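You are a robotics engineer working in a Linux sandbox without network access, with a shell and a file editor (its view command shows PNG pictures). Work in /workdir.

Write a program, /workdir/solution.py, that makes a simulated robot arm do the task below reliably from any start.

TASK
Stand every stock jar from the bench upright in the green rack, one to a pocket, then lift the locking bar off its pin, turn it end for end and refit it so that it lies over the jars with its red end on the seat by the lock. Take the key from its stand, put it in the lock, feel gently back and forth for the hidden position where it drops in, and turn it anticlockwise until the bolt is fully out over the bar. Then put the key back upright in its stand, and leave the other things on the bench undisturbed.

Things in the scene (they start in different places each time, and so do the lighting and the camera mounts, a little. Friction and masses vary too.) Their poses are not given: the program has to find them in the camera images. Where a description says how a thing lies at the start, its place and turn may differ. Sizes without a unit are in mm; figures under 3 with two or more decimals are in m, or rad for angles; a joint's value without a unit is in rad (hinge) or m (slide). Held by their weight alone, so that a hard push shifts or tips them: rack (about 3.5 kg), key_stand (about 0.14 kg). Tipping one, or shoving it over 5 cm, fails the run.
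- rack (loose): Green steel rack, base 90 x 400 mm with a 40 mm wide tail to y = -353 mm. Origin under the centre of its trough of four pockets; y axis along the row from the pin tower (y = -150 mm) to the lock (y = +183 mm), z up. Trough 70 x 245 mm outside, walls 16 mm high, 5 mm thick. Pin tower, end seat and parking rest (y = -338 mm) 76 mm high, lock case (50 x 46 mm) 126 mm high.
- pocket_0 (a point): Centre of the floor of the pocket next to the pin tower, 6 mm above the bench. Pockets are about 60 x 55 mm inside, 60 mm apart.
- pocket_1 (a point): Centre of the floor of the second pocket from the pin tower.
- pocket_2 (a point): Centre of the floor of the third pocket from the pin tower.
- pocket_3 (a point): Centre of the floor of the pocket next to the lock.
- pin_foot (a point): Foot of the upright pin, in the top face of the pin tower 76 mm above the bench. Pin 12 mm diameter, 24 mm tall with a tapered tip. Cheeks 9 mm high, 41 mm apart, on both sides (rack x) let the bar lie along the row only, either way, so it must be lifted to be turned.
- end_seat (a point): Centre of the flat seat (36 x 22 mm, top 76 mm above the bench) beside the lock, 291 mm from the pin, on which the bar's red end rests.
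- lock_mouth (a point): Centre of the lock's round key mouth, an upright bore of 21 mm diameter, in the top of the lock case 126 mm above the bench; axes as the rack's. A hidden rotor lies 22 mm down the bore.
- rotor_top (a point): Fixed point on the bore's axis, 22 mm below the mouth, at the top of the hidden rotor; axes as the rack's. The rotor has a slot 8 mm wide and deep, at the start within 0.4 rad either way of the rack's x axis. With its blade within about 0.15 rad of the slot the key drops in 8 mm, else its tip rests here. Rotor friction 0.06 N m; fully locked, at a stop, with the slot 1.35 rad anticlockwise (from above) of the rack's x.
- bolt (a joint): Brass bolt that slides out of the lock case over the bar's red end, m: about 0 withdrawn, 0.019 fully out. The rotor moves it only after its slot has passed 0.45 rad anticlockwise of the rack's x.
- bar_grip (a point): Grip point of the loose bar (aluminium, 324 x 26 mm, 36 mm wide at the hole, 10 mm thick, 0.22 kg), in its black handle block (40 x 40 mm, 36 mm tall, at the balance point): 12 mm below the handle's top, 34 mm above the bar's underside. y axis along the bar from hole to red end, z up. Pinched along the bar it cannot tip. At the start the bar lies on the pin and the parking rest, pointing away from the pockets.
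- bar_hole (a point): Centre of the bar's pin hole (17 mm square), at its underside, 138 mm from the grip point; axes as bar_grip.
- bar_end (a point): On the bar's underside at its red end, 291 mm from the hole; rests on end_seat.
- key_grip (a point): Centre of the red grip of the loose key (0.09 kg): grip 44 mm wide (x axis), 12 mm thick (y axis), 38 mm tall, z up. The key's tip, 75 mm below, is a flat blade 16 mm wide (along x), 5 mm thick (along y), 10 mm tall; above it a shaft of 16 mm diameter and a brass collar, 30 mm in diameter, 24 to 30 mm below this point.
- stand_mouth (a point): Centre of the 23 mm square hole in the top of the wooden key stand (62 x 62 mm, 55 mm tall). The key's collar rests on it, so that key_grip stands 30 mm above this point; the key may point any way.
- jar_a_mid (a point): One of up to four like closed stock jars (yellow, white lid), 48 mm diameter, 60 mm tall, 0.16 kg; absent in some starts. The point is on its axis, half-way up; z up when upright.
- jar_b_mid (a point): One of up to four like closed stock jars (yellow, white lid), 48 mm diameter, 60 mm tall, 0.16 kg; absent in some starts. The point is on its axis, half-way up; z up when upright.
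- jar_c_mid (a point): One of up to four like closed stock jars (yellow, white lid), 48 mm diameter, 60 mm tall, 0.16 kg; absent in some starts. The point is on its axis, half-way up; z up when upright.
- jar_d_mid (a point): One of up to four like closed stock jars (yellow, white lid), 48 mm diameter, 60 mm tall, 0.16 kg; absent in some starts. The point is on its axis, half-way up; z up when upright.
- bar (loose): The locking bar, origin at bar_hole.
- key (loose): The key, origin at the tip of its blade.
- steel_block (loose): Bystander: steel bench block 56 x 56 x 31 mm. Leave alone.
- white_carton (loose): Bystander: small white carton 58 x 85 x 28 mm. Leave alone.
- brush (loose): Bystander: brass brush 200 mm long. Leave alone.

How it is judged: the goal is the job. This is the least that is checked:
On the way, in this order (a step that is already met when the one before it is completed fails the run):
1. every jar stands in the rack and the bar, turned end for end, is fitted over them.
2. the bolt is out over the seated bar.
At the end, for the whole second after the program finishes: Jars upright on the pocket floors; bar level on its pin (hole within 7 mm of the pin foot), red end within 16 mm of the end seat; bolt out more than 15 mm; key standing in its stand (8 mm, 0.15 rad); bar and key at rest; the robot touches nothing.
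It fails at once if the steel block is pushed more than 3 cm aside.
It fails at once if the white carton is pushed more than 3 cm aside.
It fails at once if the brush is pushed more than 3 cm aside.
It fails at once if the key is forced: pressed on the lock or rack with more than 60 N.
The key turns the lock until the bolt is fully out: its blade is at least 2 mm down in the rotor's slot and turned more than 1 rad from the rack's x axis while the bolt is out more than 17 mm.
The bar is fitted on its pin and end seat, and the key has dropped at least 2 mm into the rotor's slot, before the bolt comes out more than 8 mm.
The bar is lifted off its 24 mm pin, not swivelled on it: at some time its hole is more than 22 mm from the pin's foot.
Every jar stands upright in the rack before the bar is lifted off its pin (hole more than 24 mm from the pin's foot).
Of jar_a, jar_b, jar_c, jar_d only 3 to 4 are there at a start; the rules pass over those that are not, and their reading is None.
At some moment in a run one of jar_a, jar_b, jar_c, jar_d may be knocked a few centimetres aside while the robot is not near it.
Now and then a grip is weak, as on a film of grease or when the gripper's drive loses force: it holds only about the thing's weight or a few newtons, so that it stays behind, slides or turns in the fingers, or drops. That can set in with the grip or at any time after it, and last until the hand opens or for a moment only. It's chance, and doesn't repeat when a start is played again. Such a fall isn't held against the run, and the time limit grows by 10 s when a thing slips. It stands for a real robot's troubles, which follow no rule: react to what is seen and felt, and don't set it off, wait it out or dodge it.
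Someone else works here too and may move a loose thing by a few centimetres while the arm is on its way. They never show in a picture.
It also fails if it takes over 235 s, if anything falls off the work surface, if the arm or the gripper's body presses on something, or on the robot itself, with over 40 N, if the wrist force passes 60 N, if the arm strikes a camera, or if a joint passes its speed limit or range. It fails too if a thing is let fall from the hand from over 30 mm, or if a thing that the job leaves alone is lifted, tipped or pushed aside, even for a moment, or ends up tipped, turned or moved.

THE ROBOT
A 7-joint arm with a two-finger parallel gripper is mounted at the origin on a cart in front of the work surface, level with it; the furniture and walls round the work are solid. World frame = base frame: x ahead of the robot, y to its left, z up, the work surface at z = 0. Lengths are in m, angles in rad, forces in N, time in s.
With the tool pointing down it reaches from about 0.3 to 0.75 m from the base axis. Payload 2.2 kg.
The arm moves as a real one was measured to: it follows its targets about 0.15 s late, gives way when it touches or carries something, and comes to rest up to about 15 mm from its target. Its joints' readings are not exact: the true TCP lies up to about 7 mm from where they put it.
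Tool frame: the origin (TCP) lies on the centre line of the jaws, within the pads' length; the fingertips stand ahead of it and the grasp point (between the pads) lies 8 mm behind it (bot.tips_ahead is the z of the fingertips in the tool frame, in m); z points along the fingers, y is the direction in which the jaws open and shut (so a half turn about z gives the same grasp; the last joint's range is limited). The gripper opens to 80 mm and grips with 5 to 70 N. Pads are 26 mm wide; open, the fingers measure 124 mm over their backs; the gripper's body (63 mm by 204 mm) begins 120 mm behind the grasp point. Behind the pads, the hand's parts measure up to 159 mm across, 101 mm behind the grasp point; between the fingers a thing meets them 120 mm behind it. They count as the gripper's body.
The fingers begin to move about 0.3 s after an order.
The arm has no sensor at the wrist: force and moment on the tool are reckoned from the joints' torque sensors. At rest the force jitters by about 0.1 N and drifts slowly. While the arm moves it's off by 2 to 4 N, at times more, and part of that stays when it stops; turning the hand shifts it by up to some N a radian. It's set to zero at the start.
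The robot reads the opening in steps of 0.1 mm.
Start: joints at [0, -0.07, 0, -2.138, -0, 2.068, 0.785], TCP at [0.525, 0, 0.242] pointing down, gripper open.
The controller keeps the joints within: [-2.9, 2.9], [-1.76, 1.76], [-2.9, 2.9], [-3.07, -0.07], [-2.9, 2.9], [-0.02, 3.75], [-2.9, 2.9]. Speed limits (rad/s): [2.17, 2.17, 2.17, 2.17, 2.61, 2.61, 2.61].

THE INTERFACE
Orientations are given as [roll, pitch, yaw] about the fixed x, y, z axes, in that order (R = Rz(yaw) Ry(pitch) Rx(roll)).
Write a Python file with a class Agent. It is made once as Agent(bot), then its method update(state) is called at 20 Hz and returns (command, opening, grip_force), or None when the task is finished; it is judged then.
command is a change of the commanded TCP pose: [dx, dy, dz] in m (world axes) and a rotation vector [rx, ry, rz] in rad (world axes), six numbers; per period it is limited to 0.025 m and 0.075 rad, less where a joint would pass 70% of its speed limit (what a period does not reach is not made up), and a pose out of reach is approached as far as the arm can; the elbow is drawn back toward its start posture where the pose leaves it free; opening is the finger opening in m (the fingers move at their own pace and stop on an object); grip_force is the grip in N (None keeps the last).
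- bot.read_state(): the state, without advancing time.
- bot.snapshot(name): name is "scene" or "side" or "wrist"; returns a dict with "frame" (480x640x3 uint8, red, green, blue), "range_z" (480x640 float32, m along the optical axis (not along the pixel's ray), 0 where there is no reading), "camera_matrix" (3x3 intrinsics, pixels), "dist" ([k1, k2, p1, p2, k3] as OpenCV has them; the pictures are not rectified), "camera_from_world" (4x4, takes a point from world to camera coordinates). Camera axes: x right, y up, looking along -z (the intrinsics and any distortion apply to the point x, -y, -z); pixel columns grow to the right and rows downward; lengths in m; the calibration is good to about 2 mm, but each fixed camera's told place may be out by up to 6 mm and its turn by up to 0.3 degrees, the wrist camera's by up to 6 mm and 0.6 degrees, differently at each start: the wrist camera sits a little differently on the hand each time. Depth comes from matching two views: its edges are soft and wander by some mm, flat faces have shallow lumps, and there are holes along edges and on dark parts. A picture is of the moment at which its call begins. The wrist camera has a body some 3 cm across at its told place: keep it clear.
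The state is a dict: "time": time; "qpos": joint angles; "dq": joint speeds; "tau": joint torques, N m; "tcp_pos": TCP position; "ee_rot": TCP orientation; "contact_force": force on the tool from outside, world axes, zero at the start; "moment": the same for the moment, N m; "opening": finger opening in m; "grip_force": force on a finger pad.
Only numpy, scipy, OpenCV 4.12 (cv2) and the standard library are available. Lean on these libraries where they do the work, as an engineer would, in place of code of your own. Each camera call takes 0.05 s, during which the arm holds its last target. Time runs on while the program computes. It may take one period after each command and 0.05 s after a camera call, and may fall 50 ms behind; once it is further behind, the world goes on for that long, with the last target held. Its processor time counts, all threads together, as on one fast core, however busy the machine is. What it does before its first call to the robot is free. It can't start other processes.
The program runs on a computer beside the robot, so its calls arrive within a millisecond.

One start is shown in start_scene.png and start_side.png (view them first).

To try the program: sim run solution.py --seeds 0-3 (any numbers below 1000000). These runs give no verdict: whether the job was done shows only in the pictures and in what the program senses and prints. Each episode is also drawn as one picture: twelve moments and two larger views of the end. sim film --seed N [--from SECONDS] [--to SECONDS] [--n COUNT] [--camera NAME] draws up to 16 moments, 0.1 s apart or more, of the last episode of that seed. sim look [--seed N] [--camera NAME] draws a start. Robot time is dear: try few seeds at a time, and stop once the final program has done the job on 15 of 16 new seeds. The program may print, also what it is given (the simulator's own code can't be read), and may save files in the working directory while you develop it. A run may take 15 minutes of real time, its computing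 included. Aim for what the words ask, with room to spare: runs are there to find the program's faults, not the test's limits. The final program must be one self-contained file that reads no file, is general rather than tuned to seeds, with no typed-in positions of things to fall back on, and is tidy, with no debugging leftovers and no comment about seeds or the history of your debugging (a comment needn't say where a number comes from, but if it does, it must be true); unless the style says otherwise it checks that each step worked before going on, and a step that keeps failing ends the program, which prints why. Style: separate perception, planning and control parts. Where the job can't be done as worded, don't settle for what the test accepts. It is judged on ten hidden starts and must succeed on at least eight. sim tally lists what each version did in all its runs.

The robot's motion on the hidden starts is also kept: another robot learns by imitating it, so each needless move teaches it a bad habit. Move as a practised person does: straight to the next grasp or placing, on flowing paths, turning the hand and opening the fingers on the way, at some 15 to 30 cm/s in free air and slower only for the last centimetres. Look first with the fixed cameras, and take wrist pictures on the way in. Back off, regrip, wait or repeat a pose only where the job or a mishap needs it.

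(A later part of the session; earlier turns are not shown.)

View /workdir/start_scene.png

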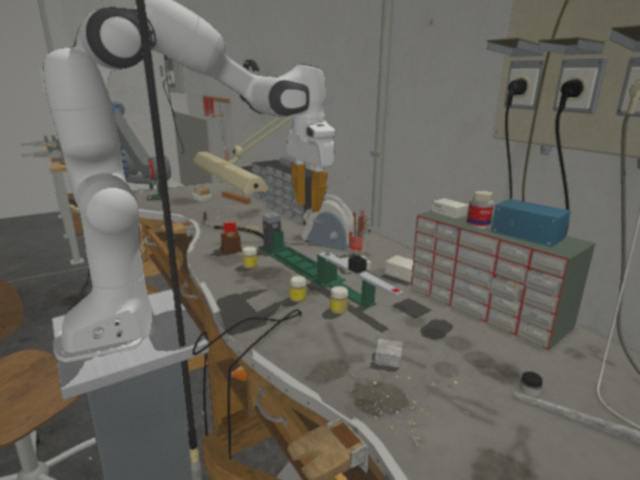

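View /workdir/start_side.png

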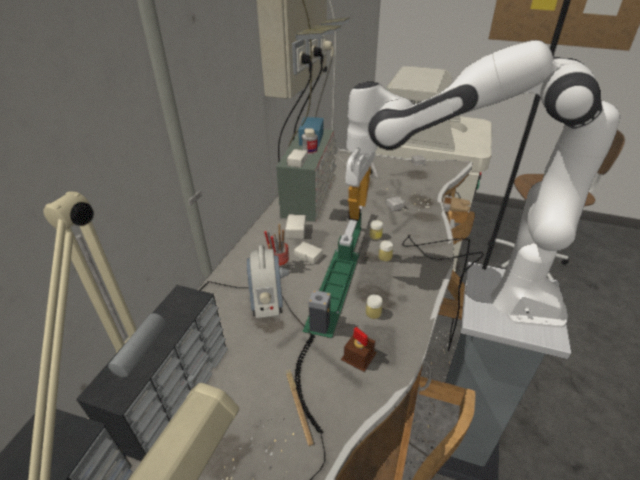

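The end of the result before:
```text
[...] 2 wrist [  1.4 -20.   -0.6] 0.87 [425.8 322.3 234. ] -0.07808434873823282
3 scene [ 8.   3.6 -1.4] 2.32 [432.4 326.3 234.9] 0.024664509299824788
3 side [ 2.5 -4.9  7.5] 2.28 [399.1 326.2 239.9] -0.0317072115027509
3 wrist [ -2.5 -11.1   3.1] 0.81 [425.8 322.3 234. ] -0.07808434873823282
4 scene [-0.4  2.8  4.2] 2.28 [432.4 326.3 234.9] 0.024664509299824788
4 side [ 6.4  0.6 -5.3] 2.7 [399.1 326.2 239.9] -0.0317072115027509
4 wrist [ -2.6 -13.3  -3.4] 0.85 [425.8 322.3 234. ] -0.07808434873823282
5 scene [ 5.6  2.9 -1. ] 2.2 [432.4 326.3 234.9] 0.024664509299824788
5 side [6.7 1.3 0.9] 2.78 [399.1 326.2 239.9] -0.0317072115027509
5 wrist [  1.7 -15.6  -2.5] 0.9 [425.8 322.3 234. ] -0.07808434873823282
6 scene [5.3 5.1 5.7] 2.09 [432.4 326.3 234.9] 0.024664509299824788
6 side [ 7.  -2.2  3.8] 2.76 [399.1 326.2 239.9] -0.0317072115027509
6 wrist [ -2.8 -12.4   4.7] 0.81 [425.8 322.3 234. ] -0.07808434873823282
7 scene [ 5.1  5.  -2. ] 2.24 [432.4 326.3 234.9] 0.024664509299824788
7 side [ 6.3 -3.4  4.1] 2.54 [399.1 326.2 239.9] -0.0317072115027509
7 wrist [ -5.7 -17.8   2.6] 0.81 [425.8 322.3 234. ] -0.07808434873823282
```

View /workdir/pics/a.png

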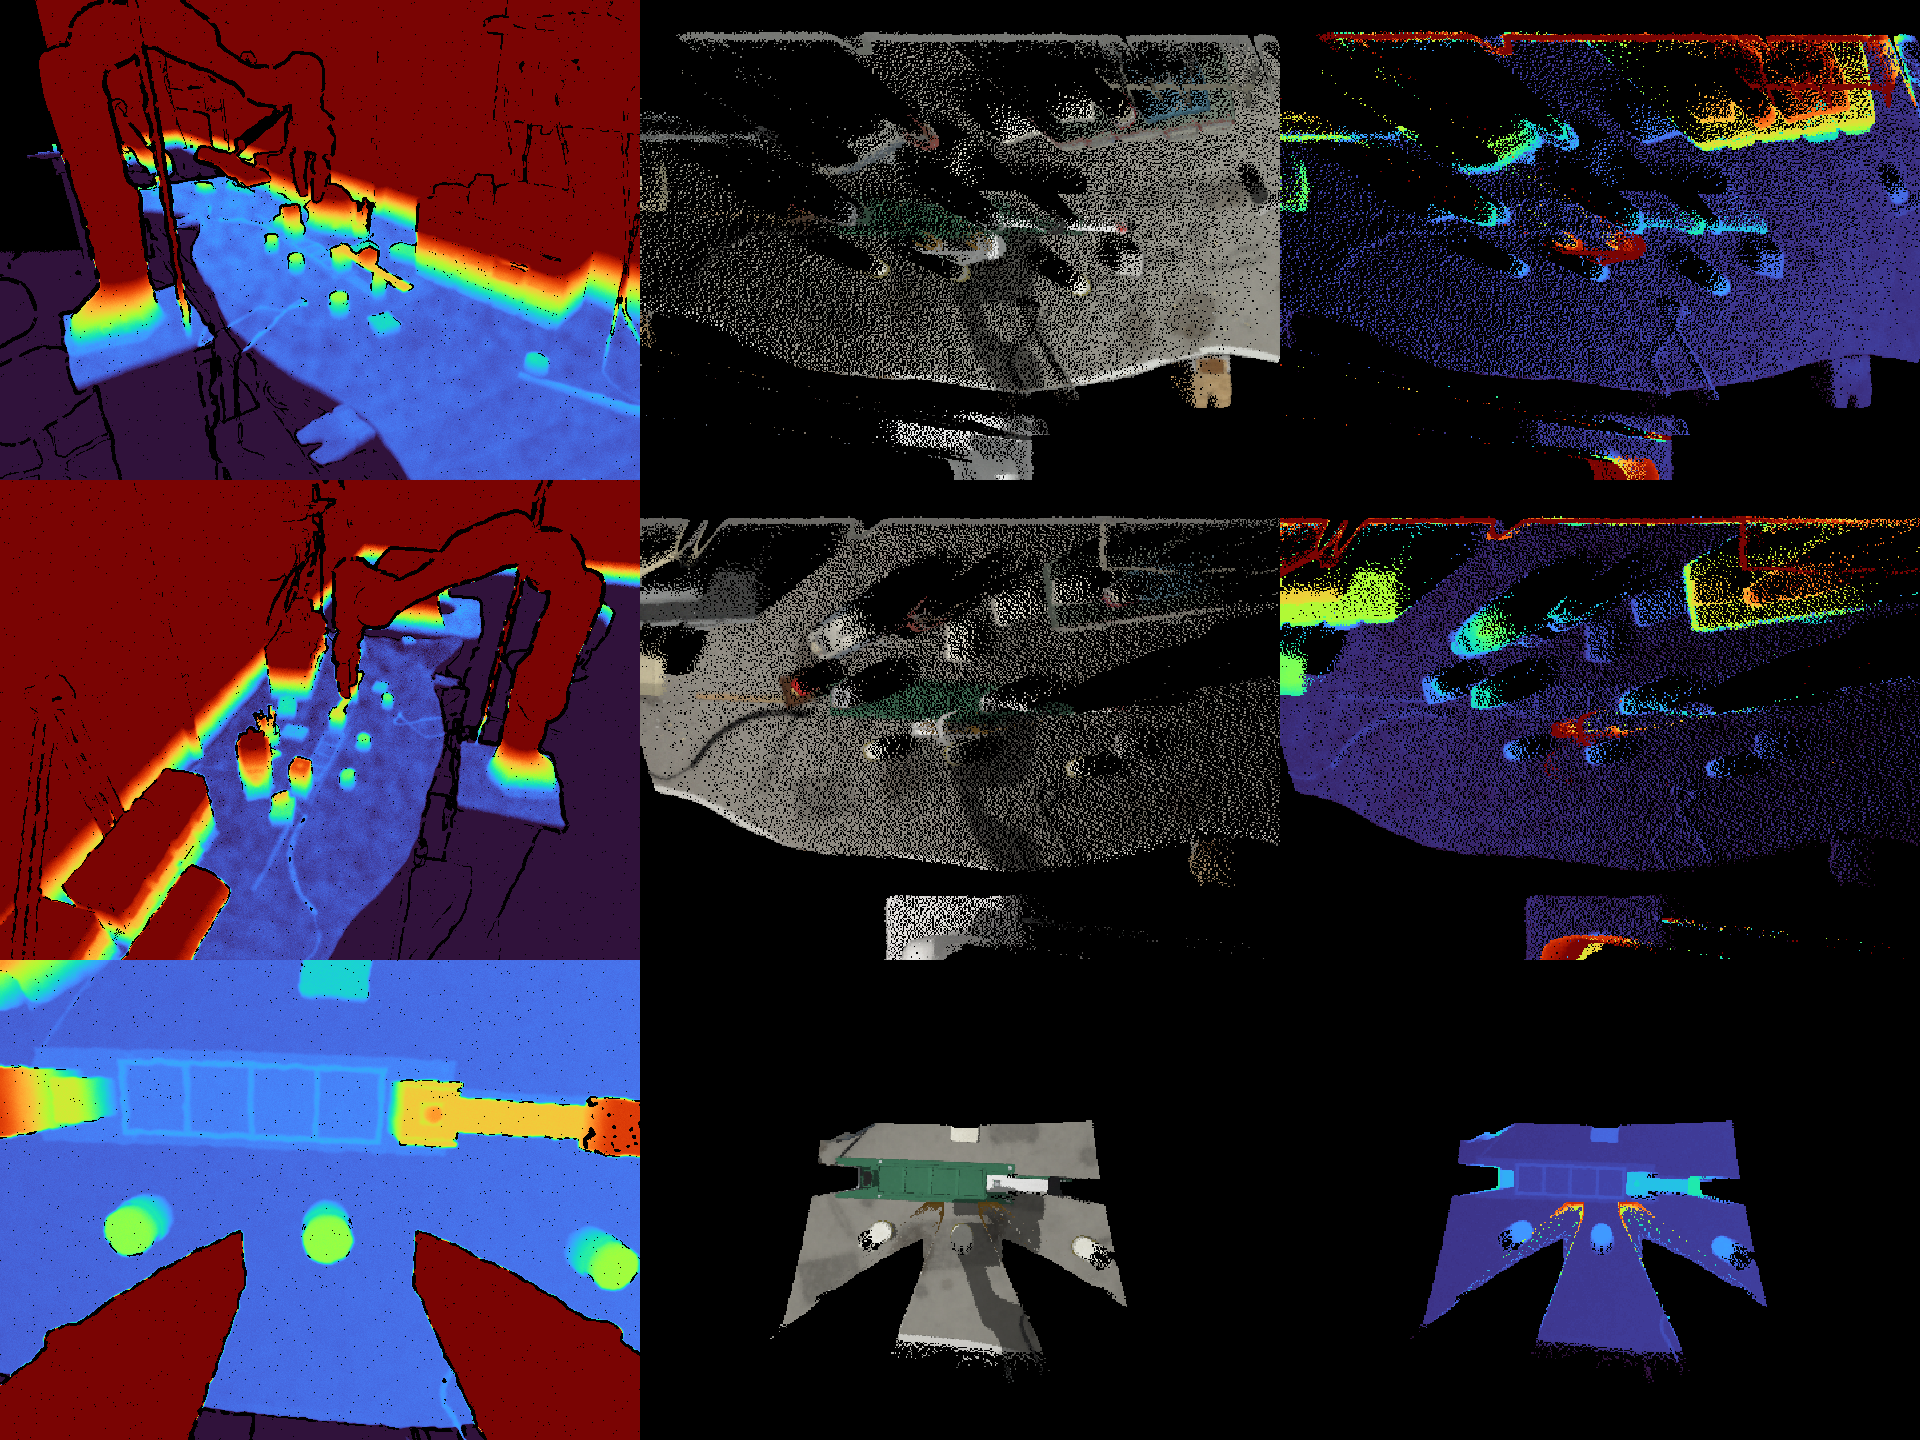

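```bash
cd /workdir; cat > dev/explore.py <<'E'
import numpy as np, pickle
from scipy.spatial.transform import Rotation as Ro
class Agent:
    def __init__(s, bot):
        s.bot=bot; s.log=[]; s.shots=[]; s.p=np.array([.525,0,.242]); s.yaw=0; s.op=.08; s.g=s.run(); s.tag=''
    def snap(s,n='wrist'):
        st=s.bot.read_state(); d=s.bot.snapshot(n); d['state']=st; d['name']=n; s.shots.append(d)
    def go(s,p,yaw,T,wait=1.0,snapmid=False):
        p0,y0=s.p.copy(),s.yaw; n=int(T*20)
        for i in range(1,n+1):
            u=i/n; u=u**3*(10-15*u+6*u*u)
            q=p0+(np.array(p)-p0)*u; y=y0+(yaw-y0)*u
            c=np.r_[q-s.p,0,0,y-s.yaw]; s.p=q; s.yaw=y
            if snapmid and i==n//2: s.snap()
            yield c
        for i in range(int(wait*20)): yield np.zeros(6)
    def run(s):
        s.snap()
        for p,y,T in [((.59,-.13,.18),0,1.5),((.58,-.26,.18),0,1.2),((.58,-.33,.2),0,1),((.59,0.02,.18),0,2),((.59,.2,.2),0,1.5),((.60,.36,.18),0,1.5),((.60,.36,.18),1.57,1.6),((.59,.2,.2),1.57,1.5),((.59,.02,.14),1.57,1.5),((.59,.02,.18),3.14,1.8),((.59,-.13,.18),3.14,1.5),((.48,0,.12),1.57,2),((.48,0,.12),0,2)]:
            yield from s.go(p,y,T,snapmid=(p[1]==.02 and y==0)); s.snap()
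        s.tag='slow'
        for ax in range(3):
            for d in (.02,-.04,.02):
                e=np.zeros(3); e[ax]=d/int(abs(d)*2000)
                for i in range(int(abs(d)*2000)): s.p=s.p+e; yield np.r_[e,0,0,0]
                for i in range(10): yield np.zeros(6)
        s.tag='grip'
        for op in (.048,.012,0,.08):
            s.op=op
            for i in range(30): yield np.zeros(6)
            s.snap()
        s.tag='press'
        s.op=0
        yield from s.go((.42,-.1,.04),0,2)
        for i in range(140):
            if s.st['contact_force'][2]>25: break
            e=np.array([0,0,-.0005]); s.p=s.p+e; yield np.r_[e,0,0,0]
        for i in range(10): yield np.zeros(6)
        s.snap()
        for i in range(80):
            e=np.array([0,0,.0005]); s.p=s.p+e; yield np.r_[e,0,0,0]
    def update(s,st):
        s.st=st
        try: c=next(s.g)
        except StopIteration:
            pickle.dump((s.log,s.shots),open('/workdir/data/explore.pkl','wb')); return None
        s.log.append(dict(st,cmd=s.p.copy(),cyaw=s.yaw,tag=s.tag,cop=s.op))
        return c,s.op,30
E
time sim run dev/explore.py --seeds 0; python3 -c "import matplotlib"
cat >> dev/util.py <<'E'
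def plot(panels,fn,W=1800,H=220):
    ims=[]; cols=[(0,0,220),(0,160,0),(220,0,0),(0,160,220),(200,0,200),(120,120,0),(0,0,0)]
    for title,t,Y in panels:
        t=np.asarray(t,float); Y=np.asarray(Y,float).reshape(len(t),-1)
        im=np.full((H,W,3),255,np.uint8); a,b=np.nanmin(Y),np.nanmax(Y); b=max(b,a+1e-9)
        fx=lambda x:60+(x-t[0])/(t[-1]-t[0])*(W-70); fy=lambda y:H-18-(y-a)/(b-a)*(H-30)
        def ticks(a,b,n):
            s=10**np.floor(np.log10((b-a)/n)); s*=min((k for k in (1,2,5,10) if k*s>=(b-a)/n)); return np.arange(np.ceil(a/s)*s,b,s)
        for v in ticks(a,b,7): cv2.line(im,(60,int(fy(v))),(W,int(fy(v))),(220,)*3); cv2.putText(im,'%.4g'%round(v,6),(2,int(fy(v))+4),0,.4,(0,0,0))
        for v in ticks(t[0],t[-1],30): cv2.line(im,(int(fx(v)),0),(int(fx(v)),H-15),(220,)*3); cv2.putText(im,'%.4g'%v,(int(fx(v))-8,H-3),0,.4,(0,0,0))
        for k in range(Y.shape[1]): cv2.polylines(im,[np.c_[fx(t),fy(Y[:,k])].astype(np.int32)],False,cols[k%7],1,cv2.LINE_AA)
        cv2.putText(im,title,(70,14),0,.5,(0,0,0)); ims.append(im)
    cv2.imwrite(fn,np.vstack(ims))
def tile(ims,fn,n=3):
    ims=list(ims); ims+=[ims[0]*0]*(-len(ims)%n)
    cv2.imwrite(fn,np.vstack([np.hstack(ims[i:i+n]) for i in range(0,len(ims),n)]))
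E
cat > dev/s3.py <<'E'
from util import *
log,shots=pickle.load(open('data/explore.pkl','rb'))
g=lambda k:np.array([l[k] for l in log]); t=g('time')
r=g('ee_rot'); w=lambda a:(a+np.pi)%(2*np.pi)-np.pi
plot([('pos',t,g('tcp_pos')),('err mm',t,np.clip((g('tcp_pos')-g('cmd'))*1000,-25,25)),('rot err mrad',t,np.clip(1000*np.c_[w(r[:,0]-np.pi),r[:,1],w(r[:,2]-g('cyaw'))],-80,80)),('F',t,g('contact_force')),('M',t,g('moment')),('open',t,np.c_[g('opening'),g('cop'),g('grip_force')/1000])],'pics/a.png')
tile([s['frame'][...,::-1] for s in shots[1:13]],'pics/b.png')
E
python3 dev/s3.py
```

View /workdir/pics/a.png

View /workdir/pics/b.png

```text
seed 0: ran (83.15 s)
  peaks (forces smoothed over 0.04 s; joint_speed as a share of its limit): {'wrist_N': 28.29, 'joint_speed': 0.63}; upsets: ['jar_a knocked at 41.4 s']
seed 0 drawn, picture: /workdir/pics/film_9_0.png
1 run

real	1m25.486s
user	0m0.027s
sys	0m0.005s
Traceback (most recent call last):
  File "<string>", line 1, in <module>
    import matplotlib
ModuleNotFoundError: No module named 'matplotlib'
```

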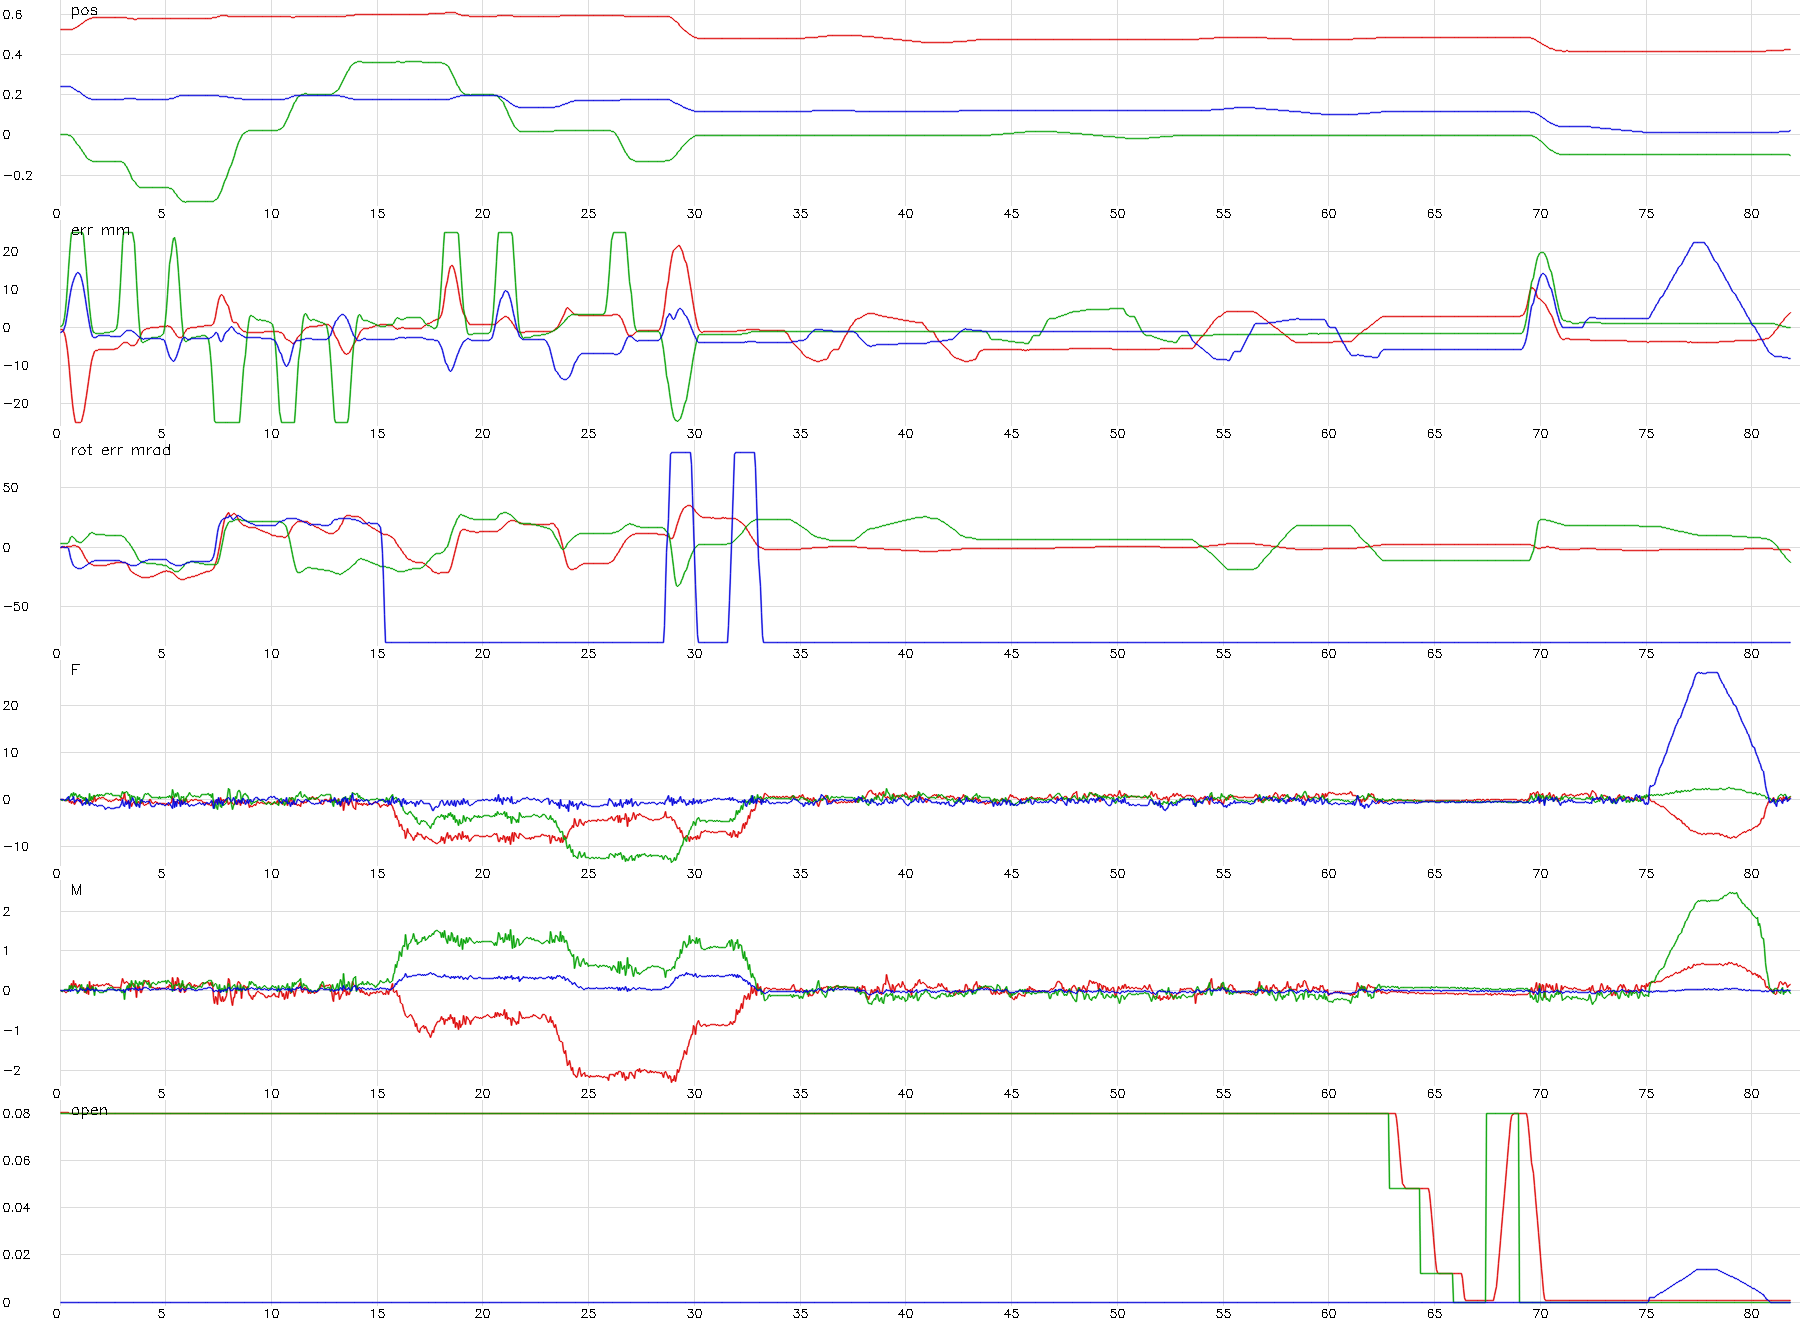

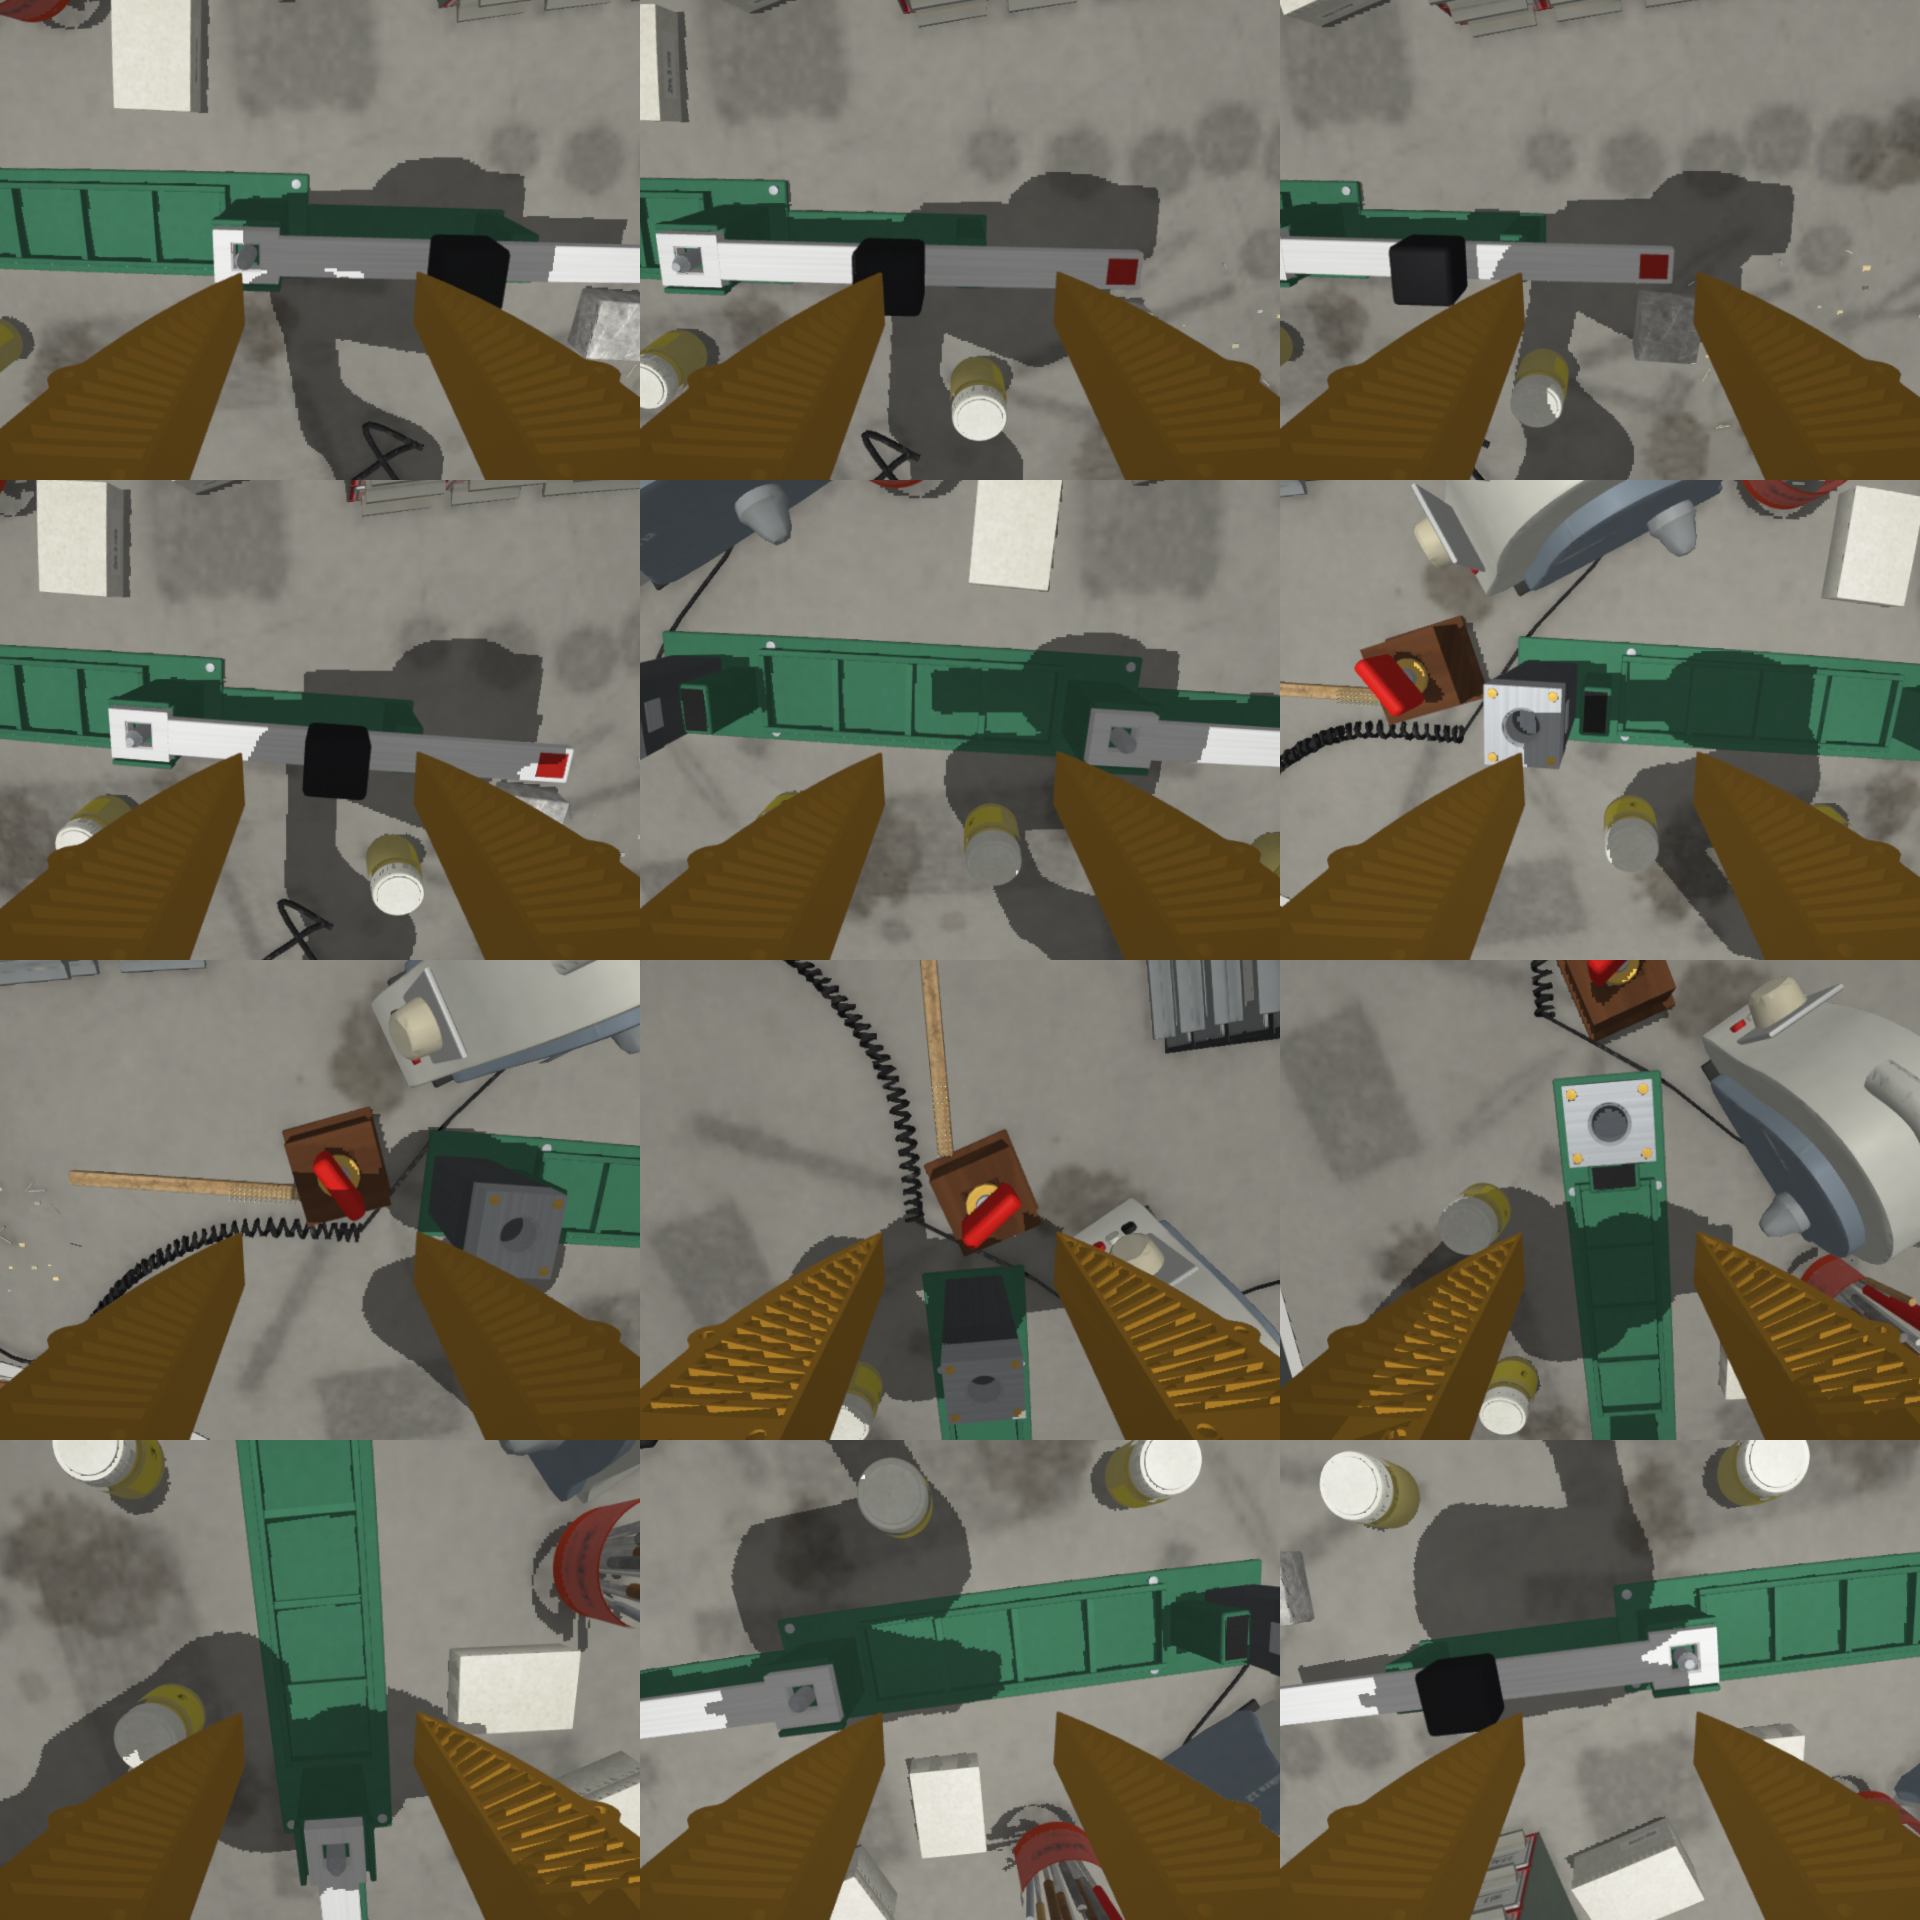

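```bash
cd /workdir; cat > dev/kin.py <<'E'
import numpy as np
from scipy.spatial.transform import Rotation as Ro
DH=[(0,.333,0),(0,0,-np.pi/2),(0,.316,np.pi/2),(.0825,0,np.pi/2),(-.0825,.384,-np.pi/2),(0,0,np.pi/2),(.088,0,np.pi/2)]
TOOL=0.107+0.2
def fk(q,L=None):
    T=np.eye(4); Z=[];O=[]
    for (a,d,al),t in zip(DH,q):
        ca,sa,c,s=np.cos(al),np.sin(al),np.cos(t),np.sin(t)
        T=T@np.array([[c,-s,0,a],[s*ca,c*ca,-sa,-d*sa],[s*sa,c*sa,ca,d*ca],[0,0,0,1]]); Z.append(T[:3,2]);O.append(T[:3,3])
    p=T[:3,3]+T[:3,2]*(L or TOOL); R=T[:3,:3]@Ro.from_euler('z',-np.pi/4).as_matrix()
    Z=np.array(Z);O=np.array(O)
    return p,R,np.vstack([np.cross(Z,p-O).T,Z.T])
E
cat > dev/s4.py <<'E'
from util import *
import kin
from kin import *
log,shots=pickle.load(open('data/explore.pkl','rb'))
g=lambda k:np.array([l[k] for l in log]); t=g('time'); q=g('qpos')
p,R,J=fk(q[0]); L=TOOL+(log[0]['tcp_pos']-p)@R[:,2]; print(L); kin.TOOL=L
print(max(np.abs(fk(l['qpos'])[0]-l['tcp_pos']).max() for l in log[::20]), np.unique(np.diff(t).round(3),return_counts=True))
q0=np.array([0,-.07,0,-2.138,0,2.068,.785]); print(fk(q0)[:2])
cmd=g('cmd')-[.525,0,.242]+fk(q0)[0]; cy=np.cumsum(np.clip(np.diff(np.r_[0,g('cyaw')]),-.075,.075))
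qt=q0.copy(); Q=[]
for i in range(len(t)):
    Rd=Ro.from_euler('z',cy[i]).as_matrix()@fk(q0)[1]
    for k in range(3):
        p,R,J=fk(qt); e=np.r_[cmd[i]-p,Ro.from_matrix(Rd@R.T).as_rotvec()]; Jp=np.linalg.pinv(J)
        qt=qt+Jp@e+(np.eye(7)-Jp@J)@(q[i]-qt)*(k==0)*.0+(np.eye(7)-Jp@J)@(q0-qt)*(k==0)*.05
    Q.append(qt)
Q=np.array(Q); pickle.dump((t,Q,q,g('dq')),open('data/joint.pkl','wb'))
plot([('j%d err mrad, dq*100'%(j+1),t,np.clip(np.c_[(Q-q)[:,j]*1000,g('dq')[:,j]*100],-50,50)) for j in range(7)],'pics/a.png',H=200)
for s in shots[:3]+shots[5:6]:
    st=s['state']; T=np.eye(4); T[:3,:3]=Ro.from_euler('xyz',st['ee_rot']).as_matrix(); T[:3,3]=st['tcp_pos']
    print((np.linalg.inv(T)@np.linalg.inv(s['camera_from_world'])).round(5))
E
python3 dev/s4.py
```

View /workdir/pics/a.png

```text
0.3013000000000001
8.326672684688674e-16 (array([0.05, 0.1 ]), array([1596,   20]))
(array([ 5.25051202e-01, -7.13510302e-17,  2.42050932e-01]), array([[ 9.99999921e-01,  3.98163387e-04,  1.33767397e-16],
       [ 3.98163387e-04, -9.99999921e-01, -1.22164764e-16],
       [ 1.76530063e-16,  1.22235061e-16, -1.00000000e+00]]))
[[ 2.0000e-05  9.6668e-01  2.5600e-01  7.6450e-02]
 [ 1.0000e+00 -1.3000e-04  4.1000e-04 -8.0000e-04]
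 [ 4.3000e-04  2.5600e-01 -9.6668e-01 -1.7413e-01]
 [ 0.0000e+00  0.0000e+00  0.0000e+00  1.0000e+00]]
[[ 5.0000e-05  9.6667e-01  2.5603e-01  7.6450e-02]
 [ 1.0000e+00 -1.5000e-04  3.9000e-04 -8.1000e-04]
 [ 4.1000e-04  2.5603e-01 -9.6667e-01 -1.7412e-01]
 [ 0.0000e+00  0.0000e+00  0.0000e+00  1.0000e+00]]
[[ 2.0000e-05  9.6668e-01  2.5600e-01  7.6450e-02]
 [ 1.0000e+00 -1.3000e-04  4.0000e-04 -8.0000e-04]
 [ 4.2000e-04  2.5600e-01 -9.6668e-01 -1.7414e-01]
 [ 0.0000e+00  0.0000e+00  0.0000e+00  1.0000e+00]]
[[ 0.0000e+00  9.6667e-01  2.5601e-01  7.6450e-02]
 [ 1.0000e+00 -1.1000e-04  4.0000e-04 -7.9000e-04]
 [ 4.2000e-04  2.5601e-01 -9.6667e-01 -1.7414e-01]
 [ 0.0000e+00  0.0000e+00  0.0000e+00  1.0000e+00]]
```

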